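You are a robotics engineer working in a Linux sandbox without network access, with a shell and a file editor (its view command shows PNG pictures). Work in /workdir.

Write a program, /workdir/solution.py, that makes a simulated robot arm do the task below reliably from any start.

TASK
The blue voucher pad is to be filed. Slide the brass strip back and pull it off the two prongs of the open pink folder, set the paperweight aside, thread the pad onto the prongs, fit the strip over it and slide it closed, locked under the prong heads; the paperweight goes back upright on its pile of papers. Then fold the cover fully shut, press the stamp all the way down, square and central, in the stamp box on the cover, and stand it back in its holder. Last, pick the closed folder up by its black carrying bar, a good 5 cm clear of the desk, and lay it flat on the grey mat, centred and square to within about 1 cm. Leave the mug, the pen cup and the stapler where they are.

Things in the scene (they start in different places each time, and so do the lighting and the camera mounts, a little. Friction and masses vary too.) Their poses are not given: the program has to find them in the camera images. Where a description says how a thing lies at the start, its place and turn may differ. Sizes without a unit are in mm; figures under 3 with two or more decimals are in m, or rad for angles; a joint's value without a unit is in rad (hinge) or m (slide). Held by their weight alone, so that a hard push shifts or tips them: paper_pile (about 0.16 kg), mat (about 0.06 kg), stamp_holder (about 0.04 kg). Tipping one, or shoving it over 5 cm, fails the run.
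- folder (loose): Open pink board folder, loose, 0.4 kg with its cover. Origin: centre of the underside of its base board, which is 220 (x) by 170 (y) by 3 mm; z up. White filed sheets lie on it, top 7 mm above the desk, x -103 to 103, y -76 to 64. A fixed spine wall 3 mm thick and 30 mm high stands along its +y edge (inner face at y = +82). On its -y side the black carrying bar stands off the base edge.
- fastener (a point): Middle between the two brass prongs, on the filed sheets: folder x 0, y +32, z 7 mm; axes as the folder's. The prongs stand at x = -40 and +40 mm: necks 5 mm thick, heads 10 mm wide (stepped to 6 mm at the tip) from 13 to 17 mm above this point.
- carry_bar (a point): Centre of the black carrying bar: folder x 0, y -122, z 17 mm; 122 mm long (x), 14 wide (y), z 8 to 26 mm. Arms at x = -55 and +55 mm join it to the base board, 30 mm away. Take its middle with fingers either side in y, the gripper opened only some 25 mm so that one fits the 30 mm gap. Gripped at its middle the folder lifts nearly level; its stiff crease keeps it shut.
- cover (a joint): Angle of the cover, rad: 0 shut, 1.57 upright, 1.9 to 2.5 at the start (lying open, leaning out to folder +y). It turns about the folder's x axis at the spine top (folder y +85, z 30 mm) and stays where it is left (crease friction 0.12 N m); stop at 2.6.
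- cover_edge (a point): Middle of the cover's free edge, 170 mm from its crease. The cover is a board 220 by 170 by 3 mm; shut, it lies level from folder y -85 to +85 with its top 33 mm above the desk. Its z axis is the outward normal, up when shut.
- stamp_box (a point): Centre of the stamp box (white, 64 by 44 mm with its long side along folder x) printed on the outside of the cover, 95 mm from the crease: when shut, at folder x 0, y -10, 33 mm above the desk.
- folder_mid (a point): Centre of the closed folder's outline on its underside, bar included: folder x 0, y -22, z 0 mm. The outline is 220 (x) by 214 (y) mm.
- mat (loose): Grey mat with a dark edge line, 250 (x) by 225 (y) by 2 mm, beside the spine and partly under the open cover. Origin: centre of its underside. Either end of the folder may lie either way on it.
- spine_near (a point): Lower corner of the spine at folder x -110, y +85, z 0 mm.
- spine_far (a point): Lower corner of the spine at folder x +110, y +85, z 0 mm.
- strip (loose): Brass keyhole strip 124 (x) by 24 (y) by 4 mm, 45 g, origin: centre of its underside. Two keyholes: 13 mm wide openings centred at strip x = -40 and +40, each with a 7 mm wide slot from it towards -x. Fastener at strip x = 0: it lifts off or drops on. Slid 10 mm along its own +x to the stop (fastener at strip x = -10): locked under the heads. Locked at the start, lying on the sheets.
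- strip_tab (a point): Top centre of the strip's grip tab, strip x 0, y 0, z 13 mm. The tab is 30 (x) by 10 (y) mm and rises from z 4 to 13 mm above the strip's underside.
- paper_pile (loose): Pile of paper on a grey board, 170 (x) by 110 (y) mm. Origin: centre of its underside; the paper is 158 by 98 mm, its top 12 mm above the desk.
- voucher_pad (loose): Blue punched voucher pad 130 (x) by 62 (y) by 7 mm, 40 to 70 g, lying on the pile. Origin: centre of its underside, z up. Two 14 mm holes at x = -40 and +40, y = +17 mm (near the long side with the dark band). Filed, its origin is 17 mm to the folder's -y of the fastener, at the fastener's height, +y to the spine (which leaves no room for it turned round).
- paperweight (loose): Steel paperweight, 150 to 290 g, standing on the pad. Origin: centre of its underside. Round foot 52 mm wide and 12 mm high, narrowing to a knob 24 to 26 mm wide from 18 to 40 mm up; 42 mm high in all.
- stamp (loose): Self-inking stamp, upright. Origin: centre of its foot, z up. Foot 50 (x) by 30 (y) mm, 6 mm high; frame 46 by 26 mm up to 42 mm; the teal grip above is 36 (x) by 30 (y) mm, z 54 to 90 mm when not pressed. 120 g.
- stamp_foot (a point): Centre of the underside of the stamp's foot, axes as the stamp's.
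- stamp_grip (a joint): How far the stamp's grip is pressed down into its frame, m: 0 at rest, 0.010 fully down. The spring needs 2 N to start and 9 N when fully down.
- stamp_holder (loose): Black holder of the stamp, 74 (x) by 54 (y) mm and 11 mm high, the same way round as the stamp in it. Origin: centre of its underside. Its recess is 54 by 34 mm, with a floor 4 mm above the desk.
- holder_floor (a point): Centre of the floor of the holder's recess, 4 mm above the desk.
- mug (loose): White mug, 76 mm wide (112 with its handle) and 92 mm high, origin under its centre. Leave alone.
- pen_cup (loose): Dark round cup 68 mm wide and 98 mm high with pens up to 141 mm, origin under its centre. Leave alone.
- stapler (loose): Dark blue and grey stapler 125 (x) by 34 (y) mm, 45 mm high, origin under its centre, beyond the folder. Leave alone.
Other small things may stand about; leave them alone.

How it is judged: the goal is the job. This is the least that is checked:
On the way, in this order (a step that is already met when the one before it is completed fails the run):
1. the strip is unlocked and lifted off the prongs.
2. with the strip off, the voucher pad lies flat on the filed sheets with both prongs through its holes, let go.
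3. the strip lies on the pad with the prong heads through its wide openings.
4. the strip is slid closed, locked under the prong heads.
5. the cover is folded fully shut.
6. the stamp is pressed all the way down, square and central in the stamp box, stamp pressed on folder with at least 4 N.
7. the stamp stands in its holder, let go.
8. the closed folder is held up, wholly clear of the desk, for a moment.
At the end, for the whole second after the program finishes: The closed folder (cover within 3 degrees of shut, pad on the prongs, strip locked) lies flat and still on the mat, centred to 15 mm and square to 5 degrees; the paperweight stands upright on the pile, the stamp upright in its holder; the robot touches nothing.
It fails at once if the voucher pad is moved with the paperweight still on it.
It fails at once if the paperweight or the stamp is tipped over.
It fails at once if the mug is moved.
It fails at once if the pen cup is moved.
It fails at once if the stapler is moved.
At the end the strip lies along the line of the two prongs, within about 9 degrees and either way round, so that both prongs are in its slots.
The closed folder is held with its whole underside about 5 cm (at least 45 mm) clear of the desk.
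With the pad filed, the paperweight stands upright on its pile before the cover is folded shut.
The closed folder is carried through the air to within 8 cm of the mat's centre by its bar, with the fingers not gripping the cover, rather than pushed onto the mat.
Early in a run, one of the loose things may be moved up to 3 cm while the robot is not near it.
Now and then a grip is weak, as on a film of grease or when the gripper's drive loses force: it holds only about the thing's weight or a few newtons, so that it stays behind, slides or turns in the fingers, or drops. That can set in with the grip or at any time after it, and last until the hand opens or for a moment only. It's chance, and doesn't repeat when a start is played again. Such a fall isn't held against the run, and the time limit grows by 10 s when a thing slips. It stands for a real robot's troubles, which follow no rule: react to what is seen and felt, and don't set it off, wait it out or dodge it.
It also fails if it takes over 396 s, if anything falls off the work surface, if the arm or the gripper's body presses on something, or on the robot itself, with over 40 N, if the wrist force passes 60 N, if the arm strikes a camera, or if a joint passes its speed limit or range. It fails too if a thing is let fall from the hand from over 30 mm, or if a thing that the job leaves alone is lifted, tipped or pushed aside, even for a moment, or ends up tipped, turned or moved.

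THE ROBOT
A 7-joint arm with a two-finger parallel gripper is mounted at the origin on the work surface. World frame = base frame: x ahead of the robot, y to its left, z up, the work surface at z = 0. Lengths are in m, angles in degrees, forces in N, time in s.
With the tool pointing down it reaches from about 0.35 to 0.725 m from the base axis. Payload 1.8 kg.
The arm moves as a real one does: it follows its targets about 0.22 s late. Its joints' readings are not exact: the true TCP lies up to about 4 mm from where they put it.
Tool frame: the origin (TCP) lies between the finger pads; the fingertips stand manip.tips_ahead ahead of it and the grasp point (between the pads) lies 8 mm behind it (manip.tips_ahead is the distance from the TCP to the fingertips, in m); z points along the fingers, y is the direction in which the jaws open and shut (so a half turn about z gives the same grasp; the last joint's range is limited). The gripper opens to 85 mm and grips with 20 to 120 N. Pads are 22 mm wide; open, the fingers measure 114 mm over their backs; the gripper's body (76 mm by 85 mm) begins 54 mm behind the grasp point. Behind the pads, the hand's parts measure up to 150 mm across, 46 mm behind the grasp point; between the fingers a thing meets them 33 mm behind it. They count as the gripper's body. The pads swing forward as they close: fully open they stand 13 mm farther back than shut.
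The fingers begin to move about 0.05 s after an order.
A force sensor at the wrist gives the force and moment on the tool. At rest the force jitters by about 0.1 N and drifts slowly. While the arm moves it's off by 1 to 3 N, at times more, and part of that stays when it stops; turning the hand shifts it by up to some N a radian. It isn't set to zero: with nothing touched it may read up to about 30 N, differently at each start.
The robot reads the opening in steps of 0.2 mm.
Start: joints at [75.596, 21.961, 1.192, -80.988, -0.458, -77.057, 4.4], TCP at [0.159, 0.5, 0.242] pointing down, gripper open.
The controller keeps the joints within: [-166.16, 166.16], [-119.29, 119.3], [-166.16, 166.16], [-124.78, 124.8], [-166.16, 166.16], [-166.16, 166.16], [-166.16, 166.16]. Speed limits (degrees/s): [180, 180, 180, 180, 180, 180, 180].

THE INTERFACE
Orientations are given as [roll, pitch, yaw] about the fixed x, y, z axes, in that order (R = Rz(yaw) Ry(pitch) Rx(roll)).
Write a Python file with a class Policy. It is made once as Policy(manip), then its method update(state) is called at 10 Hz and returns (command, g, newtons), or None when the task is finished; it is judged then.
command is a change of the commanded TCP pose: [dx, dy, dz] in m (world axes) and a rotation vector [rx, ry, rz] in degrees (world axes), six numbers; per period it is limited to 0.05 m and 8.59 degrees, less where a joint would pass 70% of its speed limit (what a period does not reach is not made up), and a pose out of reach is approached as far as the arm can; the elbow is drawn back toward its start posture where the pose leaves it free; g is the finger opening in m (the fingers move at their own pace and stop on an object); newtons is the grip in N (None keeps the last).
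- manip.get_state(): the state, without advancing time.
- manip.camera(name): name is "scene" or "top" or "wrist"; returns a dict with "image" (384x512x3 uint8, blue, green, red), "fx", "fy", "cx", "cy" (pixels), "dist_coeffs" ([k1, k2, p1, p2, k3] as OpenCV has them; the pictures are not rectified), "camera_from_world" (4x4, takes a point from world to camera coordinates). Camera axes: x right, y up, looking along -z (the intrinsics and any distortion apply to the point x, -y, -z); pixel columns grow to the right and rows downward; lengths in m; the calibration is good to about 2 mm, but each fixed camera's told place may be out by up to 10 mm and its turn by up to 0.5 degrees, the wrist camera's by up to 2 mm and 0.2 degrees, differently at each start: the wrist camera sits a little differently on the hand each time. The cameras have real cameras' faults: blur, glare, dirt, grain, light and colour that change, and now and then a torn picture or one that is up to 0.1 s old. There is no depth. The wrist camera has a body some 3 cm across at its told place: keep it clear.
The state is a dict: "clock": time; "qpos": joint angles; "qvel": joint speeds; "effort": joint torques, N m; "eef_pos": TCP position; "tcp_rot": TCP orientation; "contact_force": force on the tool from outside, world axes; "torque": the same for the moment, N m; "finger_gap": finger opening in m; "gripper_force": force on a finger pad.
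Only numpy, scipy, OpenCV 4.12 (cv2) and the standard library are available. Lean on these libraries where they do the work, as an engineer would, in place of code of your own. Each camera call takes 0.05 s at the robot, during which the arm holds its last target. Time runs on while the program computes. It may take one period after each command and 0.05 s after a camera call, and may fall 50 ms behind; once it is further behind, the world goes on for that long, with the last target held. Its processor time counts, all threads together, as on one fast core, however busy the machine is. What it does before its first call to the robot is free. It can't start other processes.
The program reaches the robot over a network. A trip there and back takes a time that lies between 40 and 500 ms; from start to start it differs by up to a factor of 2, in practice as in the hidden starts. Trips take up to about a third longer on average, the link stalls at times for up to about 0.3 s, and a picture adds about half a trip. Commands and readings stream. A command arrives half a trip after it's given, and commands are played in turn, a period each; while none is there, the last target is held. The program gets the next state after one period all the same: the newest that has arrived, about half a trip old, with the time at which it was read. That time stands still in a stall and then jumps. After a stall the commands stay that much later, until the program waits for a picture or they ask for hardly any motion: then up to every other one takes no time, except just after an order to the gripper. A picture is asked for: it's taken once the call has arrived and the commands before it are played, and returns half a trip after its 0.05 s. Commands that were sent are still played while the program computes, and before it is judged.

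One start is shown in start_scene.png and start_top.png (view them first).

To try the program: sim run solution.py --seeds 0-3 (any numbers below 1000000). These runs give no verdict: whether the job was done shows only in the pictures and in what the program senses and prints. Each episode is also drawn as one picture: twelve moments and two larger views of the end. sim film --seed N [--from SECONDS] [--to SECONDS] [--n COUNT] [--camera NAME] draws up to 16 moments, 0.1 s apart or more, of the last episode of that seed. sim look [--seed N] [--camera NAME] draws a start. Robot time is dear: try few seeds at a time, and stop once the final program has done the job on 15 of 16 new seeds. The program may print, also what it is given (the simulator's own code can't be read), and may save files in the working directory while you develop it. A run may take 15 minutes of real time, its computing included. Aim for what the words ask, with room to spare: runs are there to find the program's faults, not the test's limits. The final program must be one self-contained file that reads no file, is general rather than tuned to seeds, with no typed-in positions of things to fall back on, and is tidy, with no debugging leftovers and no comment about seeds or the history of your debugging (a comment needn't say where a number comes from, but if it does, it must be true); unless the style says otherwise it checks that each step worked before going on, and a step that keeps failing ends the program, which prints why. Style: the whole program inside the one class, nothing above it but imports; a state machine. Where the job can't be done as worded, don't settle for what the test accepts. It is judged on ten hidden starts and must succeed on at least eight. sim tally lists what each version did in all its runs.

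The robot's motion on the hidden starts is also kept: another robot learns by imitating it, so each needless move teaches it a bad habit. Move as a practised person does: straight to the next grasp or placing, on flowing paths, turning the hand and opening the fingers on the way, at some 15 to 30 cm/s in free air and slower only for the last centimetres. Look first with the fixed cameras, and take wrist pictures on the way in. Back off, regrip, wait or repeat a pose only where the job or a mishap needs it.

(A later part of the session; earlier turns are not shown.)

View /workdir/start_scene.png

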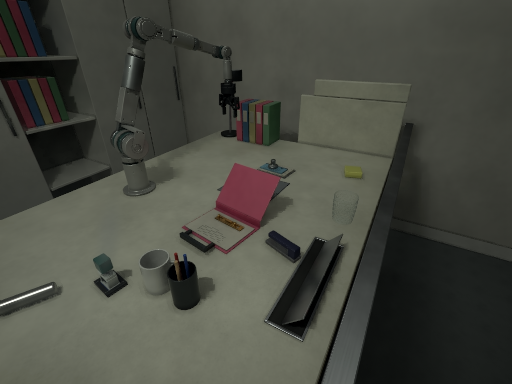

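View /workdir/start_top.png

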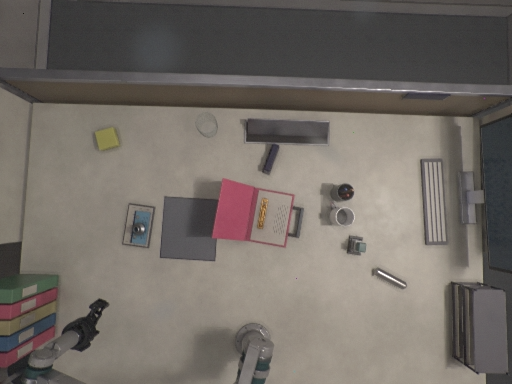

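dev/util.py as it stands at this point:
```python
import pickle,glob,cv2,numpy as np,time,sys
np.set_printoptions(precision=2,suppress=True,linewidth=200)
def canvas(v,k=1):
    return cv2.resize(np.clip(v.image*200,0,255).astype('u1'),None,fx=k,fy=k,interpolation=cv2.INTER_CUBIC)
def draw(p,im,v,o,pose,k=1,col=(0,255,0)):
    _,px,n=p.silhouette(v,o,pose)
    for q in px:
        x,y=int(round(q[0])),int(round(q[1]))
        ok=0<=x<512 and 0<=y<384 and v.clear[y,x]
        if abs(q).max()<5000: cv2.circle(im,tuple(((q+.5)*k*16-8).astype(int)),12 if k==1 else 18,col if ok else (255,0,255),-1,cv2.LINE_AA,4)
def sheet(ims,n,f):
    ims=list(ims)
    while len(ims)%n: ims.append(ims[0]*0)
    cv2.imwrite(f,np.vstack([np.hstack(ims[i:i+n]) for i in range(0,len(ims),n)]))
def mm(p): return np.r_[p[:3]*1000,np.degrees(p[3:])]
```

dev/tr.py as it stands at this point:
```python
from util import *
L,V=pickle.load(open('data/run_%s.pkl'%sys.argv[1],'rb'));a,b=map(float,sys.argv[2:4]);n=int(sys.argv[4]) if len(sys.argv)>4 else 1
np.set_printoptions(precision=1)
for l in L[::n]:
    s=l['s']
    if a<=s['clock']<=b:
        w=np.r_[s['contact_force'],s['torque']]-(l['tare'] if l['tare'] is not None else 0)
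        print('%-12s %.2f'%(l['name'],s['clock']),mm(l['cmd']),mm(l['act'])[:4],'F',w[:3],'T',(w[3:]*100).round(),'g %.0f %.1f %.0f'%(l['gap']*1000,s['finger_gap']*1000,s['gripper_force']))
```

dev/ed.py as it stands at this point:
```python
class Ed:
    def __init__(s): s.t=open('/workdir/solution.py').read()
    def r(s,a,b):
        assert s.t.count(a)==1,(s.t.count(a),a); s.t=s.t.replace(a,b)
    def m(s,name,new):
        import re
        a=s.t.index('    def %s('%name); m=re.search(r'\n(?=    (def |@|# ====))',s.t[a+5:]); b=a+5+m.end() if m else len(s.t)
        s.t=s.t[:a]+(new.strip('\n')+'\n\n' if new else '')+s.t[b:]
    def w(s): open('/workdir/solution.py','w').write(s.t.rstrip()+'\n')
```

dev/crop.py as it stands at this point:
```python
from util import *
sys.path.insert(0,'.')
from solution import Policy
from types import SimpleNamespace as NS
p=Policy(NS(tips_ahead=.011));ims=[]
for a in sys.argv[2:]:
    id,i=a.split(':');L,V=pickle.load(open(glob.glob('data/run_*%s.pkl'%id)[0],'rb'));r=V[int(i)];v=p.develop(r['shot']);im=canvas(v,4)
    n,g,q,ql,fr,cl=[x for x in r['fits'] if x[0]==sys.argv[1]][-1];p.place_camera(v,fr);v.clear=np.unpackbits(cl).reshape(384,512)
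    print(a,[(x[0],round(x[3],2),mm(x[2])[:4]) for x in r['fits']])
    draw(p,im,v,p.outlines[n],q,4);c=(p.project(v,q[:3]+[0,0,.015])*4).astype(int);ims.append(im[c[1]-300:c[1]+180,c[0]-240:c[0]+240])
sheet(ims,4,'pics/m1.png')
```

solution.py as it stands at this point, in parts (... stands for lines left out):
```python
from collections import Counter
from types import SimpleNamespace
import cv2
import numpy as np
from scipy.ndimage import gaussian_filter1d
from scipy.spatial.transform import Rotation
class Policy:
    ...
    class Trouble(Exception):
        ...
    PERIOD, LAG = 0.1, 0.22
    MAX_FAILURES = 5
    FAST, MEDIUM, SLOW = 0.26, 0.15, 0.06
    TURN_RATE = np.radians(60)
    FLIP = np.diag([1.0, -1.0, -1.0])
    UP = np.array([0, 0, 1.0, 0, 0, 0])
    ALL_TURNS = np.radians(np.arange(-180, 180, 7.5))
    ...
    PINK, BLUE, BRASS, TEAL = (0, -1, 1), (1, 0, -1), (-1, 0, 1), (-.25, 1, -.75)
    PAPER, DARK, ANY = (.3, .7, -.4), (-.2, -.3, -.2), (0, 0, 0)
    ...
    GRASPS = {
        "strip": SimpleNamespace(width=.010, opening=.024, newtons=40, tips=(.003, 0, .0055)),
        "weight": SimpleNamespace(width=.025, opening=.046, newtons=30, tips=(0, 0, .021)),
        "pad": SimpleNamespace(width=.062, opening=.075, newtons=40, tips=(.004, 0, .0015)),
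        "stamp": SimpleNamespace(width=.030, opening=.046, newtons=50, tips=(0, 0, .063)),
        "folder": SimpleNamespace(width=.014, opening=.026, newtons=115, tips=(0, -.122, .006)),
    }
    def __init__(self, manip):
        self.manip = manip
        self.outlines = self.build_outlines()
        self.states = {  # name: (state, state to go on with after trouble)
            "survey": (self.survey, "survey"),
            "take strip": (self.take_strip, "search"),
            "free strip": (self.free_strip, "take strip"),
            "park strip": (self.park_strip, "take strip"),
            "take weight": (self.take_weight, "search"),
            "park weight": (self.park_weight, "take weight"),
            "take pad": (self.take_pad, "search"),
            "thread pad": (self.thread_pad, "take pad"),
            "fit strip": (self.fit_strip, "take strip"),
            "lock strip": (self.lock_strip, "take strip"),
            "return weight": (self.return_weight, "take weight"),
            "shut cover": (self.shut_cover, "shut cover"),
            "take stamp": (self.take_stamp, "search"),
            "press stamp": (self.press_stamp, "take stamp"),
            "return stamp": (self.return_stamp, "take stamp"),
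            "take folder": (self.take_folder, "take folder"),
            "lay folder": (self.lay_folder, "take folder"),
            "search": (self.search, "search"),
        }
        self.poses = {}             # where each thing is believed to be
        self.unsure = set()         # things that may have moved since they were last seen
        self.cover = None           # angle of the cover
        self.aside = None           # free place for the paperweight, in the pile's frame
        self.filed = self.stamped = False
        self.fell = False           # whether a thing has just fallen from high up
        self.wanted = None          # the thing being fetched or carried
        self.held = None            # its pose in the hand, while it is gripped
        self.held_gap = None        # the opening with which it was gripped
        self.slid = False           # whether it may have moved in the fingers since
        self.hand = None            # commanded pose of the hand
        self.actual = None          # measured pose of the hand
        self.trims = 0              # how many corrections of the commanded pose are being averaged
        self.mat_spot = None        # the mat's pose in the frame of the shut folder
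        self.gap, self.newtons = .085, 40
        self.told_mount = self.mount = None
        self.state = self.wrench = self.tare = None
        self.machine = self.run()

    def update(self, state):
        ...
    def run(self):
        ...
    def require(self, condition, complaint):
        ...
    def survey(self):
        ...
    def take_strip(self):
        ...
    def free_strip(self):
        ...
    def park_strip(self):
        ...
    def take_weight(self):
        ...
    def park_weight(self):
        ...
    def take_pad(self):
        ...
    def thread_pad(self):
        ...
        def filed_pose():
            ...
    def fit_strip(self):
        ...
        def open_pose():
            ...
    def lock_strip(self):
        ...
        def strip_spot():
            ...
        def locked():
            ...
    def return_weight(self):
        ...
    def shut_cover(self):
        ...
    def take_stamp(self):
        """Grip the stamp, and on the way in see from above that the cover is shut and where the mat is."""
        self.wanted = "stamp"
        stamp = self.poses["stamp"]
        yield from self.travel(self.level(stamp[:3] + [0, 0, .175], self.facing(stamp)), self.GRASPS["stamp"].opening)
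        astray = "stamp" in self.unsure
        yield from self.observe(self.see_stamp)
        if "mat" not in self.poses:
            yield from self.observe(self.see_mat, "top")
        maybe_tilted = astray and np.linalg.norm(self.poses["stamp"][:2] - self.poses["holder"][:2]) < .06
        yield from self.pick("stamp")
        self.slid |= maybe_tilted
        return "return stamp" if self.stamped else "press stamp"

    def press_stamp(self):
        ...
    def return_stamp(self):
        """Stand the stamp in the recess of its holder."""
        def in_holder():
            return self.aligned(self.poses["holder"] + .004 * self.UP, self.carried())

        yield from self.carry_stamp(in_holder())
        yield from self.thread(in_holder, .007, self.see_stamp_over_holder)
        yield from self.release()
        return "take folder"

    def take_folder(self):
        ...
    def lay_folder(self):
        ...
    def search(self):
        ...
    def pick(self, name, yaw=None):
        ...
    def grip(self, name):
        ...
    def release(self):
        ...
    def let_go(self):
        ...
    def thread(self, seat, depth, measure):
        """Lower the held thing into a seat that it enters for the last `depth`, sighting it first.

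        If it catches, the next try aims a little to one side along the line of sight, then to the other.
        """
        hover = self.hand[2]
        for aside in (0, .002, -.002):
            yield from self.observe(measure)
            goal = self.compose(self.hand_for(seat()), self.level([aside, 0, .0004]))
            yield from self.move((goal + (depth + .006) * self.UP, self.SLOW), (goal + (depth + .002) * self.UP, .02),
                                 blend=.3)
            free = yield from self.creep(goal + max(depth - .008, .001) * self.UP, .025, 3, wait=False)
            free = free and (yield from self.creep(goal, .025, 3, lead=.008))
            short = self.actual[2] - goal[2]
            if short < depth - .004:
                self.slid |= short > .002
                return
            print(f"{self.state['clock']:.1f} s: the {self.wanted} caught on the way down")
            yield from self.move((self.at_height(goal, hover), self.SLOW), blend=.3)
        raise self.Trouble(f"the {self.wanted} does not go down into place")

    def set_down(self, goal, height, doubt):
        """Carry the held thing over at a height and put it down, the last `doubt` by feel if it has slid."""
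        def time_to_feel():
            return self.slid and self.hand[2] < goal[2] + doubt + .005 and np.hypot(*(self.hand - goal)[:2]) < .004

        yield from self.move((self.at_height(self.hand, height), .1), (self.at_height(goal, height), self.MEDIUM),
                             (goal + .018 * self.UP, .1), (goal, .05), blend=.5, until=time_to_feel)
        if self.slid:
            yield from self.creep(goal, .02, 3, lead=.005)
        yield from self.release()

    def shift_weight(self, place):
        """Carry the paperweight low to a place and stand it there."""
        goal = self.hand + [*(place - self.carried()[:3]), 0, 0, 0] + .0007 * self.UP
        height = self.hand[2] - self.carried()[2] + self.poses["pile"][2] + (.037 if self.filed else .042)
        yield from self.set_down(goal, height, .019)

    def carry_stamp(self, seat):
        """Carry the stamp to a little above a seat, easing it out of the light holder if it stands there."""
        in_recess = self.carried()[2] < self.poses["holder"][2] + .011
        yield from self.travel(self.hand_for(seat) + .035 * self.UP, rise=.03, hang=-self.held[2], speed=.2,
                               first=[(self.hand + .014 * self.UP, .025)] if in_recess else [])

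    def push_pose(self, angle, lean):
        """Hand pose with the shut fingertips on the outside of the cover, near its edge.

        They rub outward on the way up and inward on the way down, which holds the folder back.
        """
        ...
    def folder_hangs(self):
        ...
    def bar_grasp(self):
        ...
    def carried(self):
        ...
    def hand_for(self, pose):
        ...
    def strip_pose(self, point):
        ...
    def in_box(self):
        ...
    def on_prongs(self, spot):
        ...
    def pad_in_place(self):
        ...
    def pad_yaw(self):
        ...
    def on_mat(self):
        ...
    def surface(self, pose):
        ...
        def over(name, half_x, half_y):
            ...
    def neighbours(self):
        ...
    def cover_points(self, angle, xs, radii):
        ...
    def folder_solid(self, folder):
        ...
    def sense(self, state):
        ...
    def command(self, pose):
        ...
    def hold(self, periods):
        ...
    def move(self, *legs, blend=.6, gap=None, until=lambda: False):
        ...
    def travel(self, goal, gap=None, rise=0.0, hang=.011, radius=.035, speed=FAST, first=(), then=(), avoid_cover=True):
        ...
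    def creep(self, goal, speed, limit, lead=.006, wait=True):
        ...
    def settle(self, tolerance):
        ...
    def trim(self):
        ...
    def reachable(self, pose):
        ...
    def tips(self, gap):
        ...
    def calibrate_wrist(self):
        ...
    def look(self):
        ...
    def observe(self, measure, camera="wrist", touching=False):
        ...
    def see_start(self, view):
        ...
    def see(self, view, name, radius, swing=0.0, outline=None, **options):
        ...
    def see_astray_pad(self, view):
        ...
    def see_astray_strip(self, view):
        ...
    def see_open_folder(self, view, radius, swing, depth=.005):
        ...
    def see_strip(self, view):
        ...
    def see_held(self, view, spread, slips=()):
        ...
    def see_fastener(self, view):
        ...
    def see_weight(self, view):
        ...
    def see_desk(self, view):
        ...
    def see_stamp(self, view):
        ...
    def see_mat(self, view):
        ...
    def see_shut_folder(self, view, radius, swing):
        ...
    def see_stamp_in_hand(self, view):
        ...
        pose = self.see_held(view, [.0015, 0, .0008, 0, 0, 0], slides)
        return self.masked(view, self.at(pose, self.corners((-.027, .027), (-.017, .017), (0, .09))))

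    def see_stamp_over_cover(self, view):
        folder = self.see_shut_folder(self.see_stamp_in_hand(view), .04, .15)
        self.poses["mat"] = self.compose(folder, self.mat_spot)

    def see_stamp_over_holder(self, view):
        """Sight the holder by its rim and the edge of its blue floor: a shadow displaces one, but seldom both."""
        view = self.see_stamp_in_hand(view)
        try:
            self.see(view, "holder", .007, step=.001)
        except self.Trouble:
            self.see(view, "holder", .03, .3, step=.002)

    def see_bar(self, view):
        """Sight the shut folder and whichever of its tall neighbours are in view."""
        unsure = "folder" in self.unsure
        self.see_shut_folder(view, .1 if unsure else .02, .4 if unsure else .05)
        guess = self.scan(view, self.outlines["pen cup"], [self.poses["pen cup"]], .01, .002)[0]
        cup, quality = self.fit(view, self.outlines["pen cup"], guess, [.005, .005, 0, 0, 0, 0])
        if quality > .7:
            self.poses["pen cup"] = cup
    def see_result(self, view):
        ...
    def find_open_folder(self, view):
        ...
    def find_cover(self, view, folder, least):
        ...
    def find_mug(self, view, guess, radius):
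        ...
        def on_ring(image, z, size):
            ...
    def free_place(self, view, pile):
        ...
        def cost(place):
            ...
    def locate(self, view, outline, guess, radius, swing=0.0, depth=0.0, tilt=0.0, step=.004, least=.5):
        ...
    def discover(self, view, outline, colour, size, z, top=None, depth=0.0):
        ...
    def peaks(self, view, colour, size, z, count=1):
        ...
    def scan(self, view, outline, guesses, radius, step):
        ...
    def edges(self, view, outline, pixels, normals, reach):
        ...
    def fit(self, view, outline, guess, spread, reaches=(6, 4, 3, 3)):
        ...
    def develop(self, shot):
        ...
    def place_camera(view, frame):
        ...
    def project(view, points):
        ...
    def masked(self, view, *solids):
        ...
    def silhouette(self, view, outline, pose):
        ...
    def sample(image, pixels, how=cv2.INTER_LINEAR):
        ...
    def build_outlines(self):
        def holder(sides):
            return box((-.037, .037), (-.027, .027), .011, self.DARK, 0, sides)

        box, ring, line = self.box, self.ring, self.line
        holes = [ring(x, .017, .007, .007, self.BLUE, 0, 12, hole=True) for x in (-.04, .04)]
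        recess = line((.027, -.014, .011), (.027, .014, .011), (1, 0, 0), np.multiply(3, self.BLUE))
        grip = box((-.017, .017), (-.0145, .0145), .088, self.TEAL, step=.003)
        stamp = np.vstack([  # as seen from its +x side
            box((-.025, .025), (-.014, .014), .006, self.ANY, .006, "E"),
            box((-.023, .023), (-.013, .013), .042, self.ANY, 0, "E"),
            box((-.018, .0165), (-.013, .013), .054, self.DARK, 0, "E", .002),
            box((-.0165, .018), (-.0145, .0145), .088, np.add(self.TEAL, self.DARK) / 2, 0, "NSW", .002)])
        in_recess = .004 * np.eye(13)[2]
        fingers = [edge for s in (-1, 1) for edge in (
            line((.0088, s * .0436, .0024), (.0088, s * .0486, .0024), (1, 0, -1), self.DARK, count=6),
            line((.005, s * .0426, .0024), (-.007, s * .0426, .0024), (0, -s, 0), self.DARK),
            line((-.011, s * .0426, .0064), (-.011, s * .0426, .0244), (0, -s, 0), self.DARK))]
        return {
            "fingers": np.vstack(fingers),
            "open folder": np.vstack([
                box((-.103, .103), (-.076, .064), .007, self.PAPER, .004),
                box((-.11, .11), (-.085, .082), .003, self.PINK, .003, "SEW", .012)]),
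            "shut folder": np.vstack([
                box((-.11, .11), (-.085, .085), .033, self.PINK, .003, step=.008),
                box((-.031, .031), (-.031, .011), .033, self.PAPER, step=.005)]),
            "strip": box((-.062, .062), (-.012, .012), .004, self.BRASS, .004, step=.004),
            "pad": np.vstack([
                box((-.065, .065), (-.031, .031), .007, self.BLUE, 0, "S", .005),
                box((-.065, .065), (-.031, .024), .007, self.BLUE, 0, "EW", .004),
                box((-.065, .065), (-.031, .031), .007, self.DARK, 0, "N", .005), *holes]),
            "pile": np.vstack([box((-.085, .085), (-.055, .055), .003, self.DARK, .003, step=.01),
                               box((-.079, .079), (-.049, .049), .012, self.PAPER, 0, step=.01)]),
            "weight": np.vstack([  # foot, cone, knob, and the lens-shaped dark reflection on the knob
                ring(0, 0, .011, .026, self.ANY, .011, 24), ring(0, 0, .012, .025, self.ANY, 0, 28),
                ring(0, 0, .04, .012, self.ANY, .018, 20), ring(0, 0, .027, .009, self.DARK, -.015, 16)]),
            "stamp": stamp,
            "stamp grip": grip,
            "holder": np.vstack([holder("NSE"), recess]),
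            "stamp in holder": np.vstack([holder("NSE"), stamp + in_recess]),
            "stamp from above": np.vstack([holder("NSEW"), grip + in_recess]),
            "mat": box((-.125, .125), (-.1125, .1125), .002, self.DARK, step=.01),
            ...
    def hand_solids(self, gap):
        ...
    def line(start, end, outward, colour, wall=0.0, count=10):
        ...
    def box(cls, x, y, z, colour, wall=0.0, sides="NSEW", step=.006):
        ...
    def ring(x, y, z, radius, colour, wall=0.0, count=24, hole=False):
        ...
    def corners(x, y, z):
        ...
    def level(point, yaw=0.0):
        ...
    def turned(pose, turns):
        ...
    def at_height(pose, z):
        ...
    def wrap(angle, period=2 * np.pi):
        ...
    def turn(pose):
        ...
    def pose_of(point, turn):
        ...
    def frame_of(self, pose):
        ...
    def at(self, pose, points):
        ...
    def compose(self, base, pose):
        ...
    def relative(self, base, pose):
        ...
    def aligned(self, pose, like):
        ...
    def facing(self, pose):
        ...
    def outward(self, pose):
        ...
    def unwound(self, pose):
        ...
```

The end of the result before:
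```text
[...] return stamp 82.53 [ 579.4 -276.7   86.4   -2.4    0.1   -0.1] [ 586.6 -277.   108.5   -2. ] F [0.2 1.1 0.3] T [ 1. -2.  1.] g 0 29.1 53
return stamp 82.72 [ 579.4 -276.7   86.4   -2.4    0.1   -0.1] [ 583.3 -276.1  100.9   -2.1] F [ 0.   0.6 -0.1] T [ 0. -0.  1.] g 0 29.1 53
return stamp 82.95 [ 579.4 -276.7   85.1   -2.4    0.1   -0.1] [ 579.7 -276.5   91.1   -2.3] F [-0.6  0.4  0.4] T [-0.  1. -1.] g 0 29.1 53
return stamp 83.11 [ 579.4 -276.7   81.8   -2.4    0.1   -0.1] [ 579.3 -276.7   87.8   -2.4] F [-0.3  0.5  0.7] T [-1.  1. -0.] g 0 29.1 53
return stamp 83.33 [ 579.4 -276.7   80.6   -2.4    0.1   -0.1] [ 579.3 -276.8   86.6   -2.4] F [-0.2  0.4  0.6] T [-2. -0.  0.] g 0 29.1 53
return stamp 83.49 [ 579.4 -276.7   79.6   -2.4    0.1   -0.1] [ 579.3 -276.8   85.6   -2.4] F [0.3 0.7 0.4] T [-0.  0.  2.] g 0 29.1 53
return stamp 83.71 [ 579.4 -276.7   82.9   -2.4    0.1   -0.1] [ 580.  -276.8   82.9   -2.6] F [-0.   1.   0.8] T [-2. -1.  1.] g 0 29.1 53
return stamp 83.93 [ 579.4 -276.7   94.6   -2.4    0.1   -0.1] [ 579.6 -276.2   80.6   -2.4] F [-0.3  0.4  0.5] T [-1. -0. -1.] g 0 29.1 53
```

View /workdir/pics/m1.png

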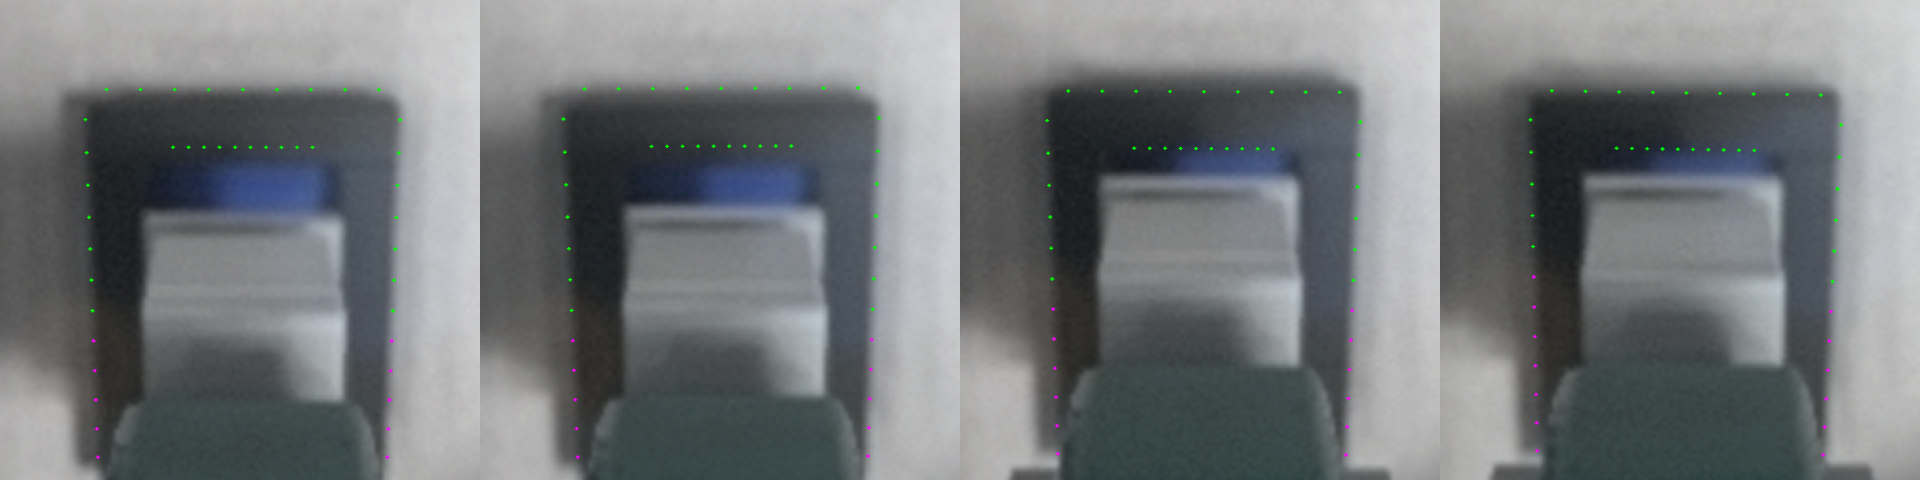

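```bash
cd /workdir && cat > dev/t14.py <<'E'
from util import *
sys.path.insert(0,'.')
from solution import Policy
from types import SimpleNamespace as NS
p=Policy(NS(tips_ahead=.011))
for f in sorted(glob.glob('data/run_*'))[6:]:
    L,V=pickle.load(open(f,'rb'))
    W=[r for r in V if r['name']=='take weight' and not r['filed'] and r['fits']]
    if len(W)>1:
        res=[];g=W[0]['fits'][0][2]
        for r in W:
            v=p.develop(r['shot']);n,_,q,ql,fr,cl=r['fits'][-1];p.place_camera(v,fr);v.clear=np.unpackbits(cl).reshape(384,512)
            res.append((p.locate(v,'pad',g,.02,.1,step=.002),q))
        print(f[9:18],'pad moved',mm(p.relative(res[0][0],res[1][0]))[[0,1,3]],'weight moved',mm(res[1][1]-res[0][1])[:2])
E
python3 dev/t14.py; python3 dev/tr.py 224521271 18.6 20.3 1 | cut -c1-150
```

```text
222807699 pad moved [-0.32  0.32 -0.11] weight moved [-0.19  8.52]
222807932 pad moved [-0.13  0.23 -0.45] weight moved [-0.   -1.65]
223649270 pad moved [ 0.17 -0.25  0.24] weight moved [-3.51  0.71]
224521271 pad moved [ 0.18 -0.15  0.01] weight moved [-3.97 -6.21]
take weight  18.60 [442.7 479.4  50.4 -13.9   0.    0. ] [442.7 479.6  50.7 -13.9] F [-0.3 -0.1  2.6] T [ 6.  5. -1.] g 0 24.1 30
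take weight  18.60 [442.7 479.4  50.4 -13.9   0.    0. ] [442.7 479.6  50.7 -13.9] F [-0.3 -0.1  2.6] T [ 6.  5. -1.] g 0 24.1 30
park weight  18.79 [442.7 479.4  50.5 -13.9   0.    0. ] [442.7 479.6  50.7 -13.9] F [0.1 0.4 1.5] T [-2.  2. -2.] g 0 24.1 30
park weight  18.93 [442.7 479.4  52.1 -13.9   0.    0. ] [442.7 479.6  50.7 -13.9] F [0.5 0.2 0.9] T [-1. -2. -1.] g 0 25.0 8
park weight  19.02 [442.7 479.4  57.  -13.9   0.    0. ] [442.7 479.6  50.7 -13.9] F [0.4 0.2 1. ] T [-1. -2. -2.] g 0 25.0 8
park weight  19.12 [441.6 479.1  64.7 -13.9   0.    0. ] [442.7 479.6  50.7 -13.9] F [0.3 0.2 1. ] T [-0. -3. -1.] g 0 25.0 8
park weight  19.19 [436.4 477.7  71.  -13.9   0.    0. ] [442.7 479.6  50.7 -13.9] F [0.4 0.3 1.2] T [-2. -5. -2.] g 0 25.0 8
park weight  19.32 [425.9 474.9  73.8 -13.9   0.    0. ] [442.7 479.6  50.7 -13.9] F [0.1 0.2 1.3] T [-0. -2. -1.] g 0 25.0 8
park weight  19.41 [412.1 471.1  74.2 -13.9   0.    0. ] [442.7 479.6  50.7 -13.9] F [0.  0.1 1.4] T [-0. -1. -1.] g 0 25.0 8
park weight  19.52 [397.6 467.1  74.2 -13.9   0.    0. ] [441.5 478.1  50.7 -13.9] F [ 0.6  0.7 -0. ] T [ 6. -8. -2.] g 0 25.0 8
park weight  19.61 [383.1 463.2  74.2 -13.9   0.    0. ] [439.8 476.6  53.9 -14. ] F [ 0.7  0.1 -2.1] T [ 4. -3. -1.] g 0 25.0 5
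park weight  19.71 [368.6 459.2  74.2 -13.9   0.    0. ] [439.8 476.3  62.5 -14.2] F [-0.7 -0.  -1.6] T [-3. -1. -2.] g 0 24.8 6
park weight  19.82 [354.2 455.3  74.2 -13.9   0.    0. ] [435.6 474.3  71.8 -14.2] F [1.2 1.4 4.8] T [ 11. -14.  -3.] g 0 20.3 4
park weight  19.91 [354.2 455.3  74.2 -13.9   0.    0. ] [423.6 473.4  73.3 -14.3] F [ 0.2  0.2 -1.2] T [ 1. -0. -1.] g 46 6.9 0
park weight  20.01 [354.2 455.3  74.2 -13.9   0.    0. ] [409.6 470.7  74.2 -14. ] F [ 0.2  0.2 -0.1] T [ 0. -2. -2.] g 46 0.0 0
park weight  20.12 [354.2 455.3  74.2 -13.9   0.    0. ] [392.9 467.   74.8 -14. ] F [-0.3 -0.1 -0.7] T [ 0. -2. -3.] g 46 0.0 0
park weight  20.21 [354.2 455.3  74.7 -13.9   0.    0. ] [381.  463.9  75.  -14. ] F [ 0.5  0.5 -1.7] T [-1. -1. -2.] g 46 0.0 0
```

```bash
cd /workdir && md5sum solution.py && cp solution.py dev/v_da0e.py && cat > dev/e32.py <<'E'
from ed import *
e=Ed()
e.m("set_down",'''
    def set_down(self, goal, height, doubt):
        """Carry the held thing over at a height and put it down.

        If it is felt to slide, it is lifted clear before it is carried, and lowered the last `doubt` by feel.
        """
        def slid_over(pose):
            return self.slid and np.linalg.norm(self.hand[:2] - pose[:2]) < .004

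        def time_to_feel():
            return slid_over(goal) and self.hand[2] < goal[2] + doubt + .005

        lifted = self.at_height(self.hand, height)
        legs = (self.at_height(goal, height), self.MEDIUM), (goal + .018 * self.UP, .1), (goal, .05)
        yield from self.move((lifted, .1), *legs, blend=.5, until=lambda: slid_over(lifted) or time_to_feel())
        if slid_over(lifted) and not time_to_feel():
            yield from self.move((lifted + .004 * self.UP, .1), blend=.3)
            yield from self.settle(.003)
            yield from self.move(*legs, blend=.5, until=time_to_feel)
        if self.slid:
            yield from self.creep(goal, .02, 3, lead=.005)
        yield from self.release()
''')
e.r('''            free = free and (yield from self.creep(goal, .025, 3, lead=.008))
''','''            if not free:  # it may only have brushed the edge
                yield from self.hold(4)
            yield from self.creep(goal, .025, 3, lead=.008)
''')
e.m("see_stamp_over_holder",'''
    def see_stamp_over_holder(self, view):
        """Sight the holder by its rim and by its blue floor, and split what a shadow adds to either."""
        view = self.see_stamp_in_hand(view)
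        try:
            pose = self.see(view, "holder", .007, step=.001)
        except self.Trouble:
            pose = self.see(view, "holder", .03, .3, step=.002)
        self.poses["holder"] = np.mean([self.fit(view, self.outlines[part], pose, [.002, .002, 0, .02, 0, 0], (5, 2))[0]
                                        for part in ("holder rim", "holder floor")], axis=0)
''')
e.r('''            "holder": np.vstack([holder("NSE"), recess]),
''','''            "holder": np.vstack([holder("NSE"), recess]),
            "holder rim": holder("NSE"),
            "holder floor": np.vstack([holder("NS"), recess]),
''')
e.w()
E
python3 dev/e32.py; awk 'length>120{print NR": "$0}' solution.py; sed -n '/    def thread(self/,/does not go down/p' solution.py
cat > dev/t15.py <<'E'
from util import *
sys.path.insert(0,'.')
from solution import Policy
from types import SimpleNamespace as NS
ims=[]
for f in sorted(glob.glob('data/run_*'))[6:]:
    L,V=pickle.load(open(f,'rb'))
    for r in V:
        if r['name']=='return stamp' and r['fits']:
            p=Policy(NS(tips_ahead=.011));v=p.develop(r['shot']);hand=v.frame@np.linalg.inv(r['told']);p.mount=r['mount'];p.place_camera(v,hand@p.mount);v.hand=p.pose_of(hand[:3,3],hand[:3,:3])
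            v=p.masked(v,*[p.at(v.hand,s) for s in p.hand_solids(r['gap'])])
            p.poses={k:x.copy() for k,x in r['poses'].items()};p.wanted='stamp';p.held=r['held'];p.state={'clock':0};g=p.poses['holder'].copy()
            fits=[];F=p.fit
            def fit(*a,**k): x=F(*a,**k);fits.append(x[0]);return x
            p.fit=fit;p.see_stamp_over_holder(v)
            print(len(ims),f[9:18],'joint/rim/floor x',np.array([mm(p.relative(g,q))[0] for q in fits[-3:]]).round(1),'->',mm(p.relative(g,p.poses['holder']))[[0,1,3]].round(1))
            im=canvas(v,3);draw(p,im,v,p.outlines['holder'],p.poses['holder'],3);im=im[350:600,615:925].copy();cv2.putText(im,str(len(ims)),(2,14),0,.5,(0,0,255),1);ims.append(im);break
sheet(ims,7,'pics/m1.png')
E
python3 dev/t15.py
```

View /workdir/pics/m1.png

```text
da0e6fe5d0faa91ece1e935761edfde4  solution.py
    def thread(self, seat, depth, measure):
        """Lower the held thing into a seat that it enters for the last `depth`, sighting it first.

        If it catches, the next try aims a little to one side along the line of sight, then to the other.
        """
        hover = self.hand[2]
        for aside in (0, .002, -.002):
            yield from self.observe(measure)
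            goal = self.compose(self.hand_for(seat()), self.level([aside, 0, .0004]))
            yield from self.move((goal + (depth + .006) * self.UP, self.SLOW), (goal + (depth + .002) * self.UP, .02),
                                 blend=.3)
            free = yield from self.creep(goal + max(depth - .008, .001) * self.UP, .025, 3, wait=False)
            if not free:  # it may only have brushed the edge
                yield from self.hold(4)
            yield from self.creep(goal, .025, 3, lead=.008)
            short = self.actual[2] - goal[2]
            if short < depth - .004:
                self.slid |= short > .002
                return
            print(f"{self.state['clock']:.1f} s: the {self.wanted} caught on the way down")
            yield from self.move((self.at_height(goal, hover), self.SLOW), blend=.3)
        raise self.Trouble(f"the {self.wanted} does not go down into place")
0 219920428 joint/rim/floor x [-2.2 -2.1 -2.3] -> [-2.2  1.9 -0. ]
1 219920455 joint/rim/floor x [-0.   1.  -0.2] -> [ 0.4  1.7 -1. ]
2 219920588 joint/rim/floor x [-0.3 -0.4 -2. ] -> [-1.2  2.1  0.1]
3 220887943 joint/rim/floor x [-2.2 -2.5 -2.1] -> [-2.3  2.1  0.3]
4 220888252 joint/rim/floor x [0.7 0.6 0.7] -> [ 0.7  0.8 -0. ]
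5 220888804 joint/rim/floor x [-1.3 -1.2 -1.3] -> [-1.3  2.4 -0.1]
6 220888844 joint/rim/floor x [-2.2 -2.5 -2. ] -> [-2.2  2.5 -0.1]
7 221583633 joint/rim/floor x [-1.9 -1.8 -2. ] -> [-1.9  2.7 -0.1]
8 221583648 joint/rim/floor x [-0.1 -0.1 -1.9] -> [-1.   2.8  0.1]
9 221583693 joint/rim/floor x [1.7 1.8 1.7] -> [1.7 3.2 0.1]
10 221583714 joint/rim/floor x [-0.2  1.2 -0.2] -> [ 0.5  2.5 -0.4]
11 222102097 joint/rim/floor x [0.5 0.4 0.5] -> [ 0.5  3.  -0.6]
12 222102117 joint/rim/floor x [-0.4  0.8 -0.4] -> [0.2 1.3 0.4]
13 222102296 joint/rim/floor x [-1.1 -0.8 -1.3] -> [-1.   0.2 -0.6]
14 222807516 joint/rim/floor x [-0.7 -0.7 -2. ] -> [-1.4  0.2 -0.1]
15 222807699 joint/rim/floor x [-0.5 -0.6 -0.5] -> [-0.5  4.5  0.2]
16 222807932 joint/rim/floor x [-0.3  1.7 -0.3] -> [0.7 4.2 0.6]
17 222808111 joint/rim/floor x [ 0.6  0.6 -1.2] -> [-0.3  4.  -0.1]
18 223279787 joint/rim/floor x [-1.5 -1.6 -1.5] -> [-1.5  2.  -0. ]
19 223280190 joint/rim/floor x [-1.5 -1.6 -1.3] -> [-1.5  2.6  0.2]
20 223280261 joint/rim/floor x [-1.9 -1.6 -2.4] -> [-2.   0.4  0.1]
21 223280407 joint/rim/floor x [-0.5 -0.5 -0.5] -> [-0.5  3.1 -0.5]
22 223648340 joint/rim/floor x [-0.3 -0.3 -0.3] -> [-0.3  0.6 -0.1]
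23 223648840 joint/rim/floor x [-1.6 -1.7 -1.6] -> [-1.6  2.4 -0.2]
24 223649132 joint/rim/floor x [0.7 0.9 0.5] -> [0.7 2.  0.3]
25 223649270 joint/rim/floor x [-0.3 -0.2 -1. ] -> [-0.6  2.9 -0. ]
26 224214816 joint/rim/floor x [ 0.5  0.5 -1.5] -> [-0.5  1.5 -0.1]
27 224215146 joint/rim/floor x [ 1.5  1.5 -0.4] -> [0.6 0.5 0.5]
28 224215176 joint/rim/floor x [0.8 0.7 1.2] -> [ 1.   0.6 -0.8]
29 224215542 joint/rim/floor x [0.4 0.3 0.6] -> [ 0.4  1.3 -1.2]
30 224521115 joint/rim/floor x [-0.4 -0.1 -0.6] -> [-0.3  0.  -0. ]
31 224521210 joint/rim/floor x [-0.2  0.1 -0.4] -> [-0.2  0.2 -0.3]
32 224521271 joint/rim/floor x [ 0.9  0.9 -1.3] -> [-0.2  2.  -0.1]
33 224521300 joint/rim/floor x [ 0.5  0.5 -0.8] -> [-0.1  0.3 -0.3]
34 224861225 joint/rim/floor x [ 0.5  0.5 -0.7] -> [-0.1  0.7  0. ]
35 224861253 joint/rim/floor x [-0.2 -0.4 -0. ] -> [-0.2  0.3 -0.2]
36 224861432 joint/rim/floor x [ 0.7  0.7 -1.7] -> [-0.5  0.5 -0.3]
37 224861860 joint/rim/floor x [ 2.  2. -1.] -> [0.5 1.  0. ]
```

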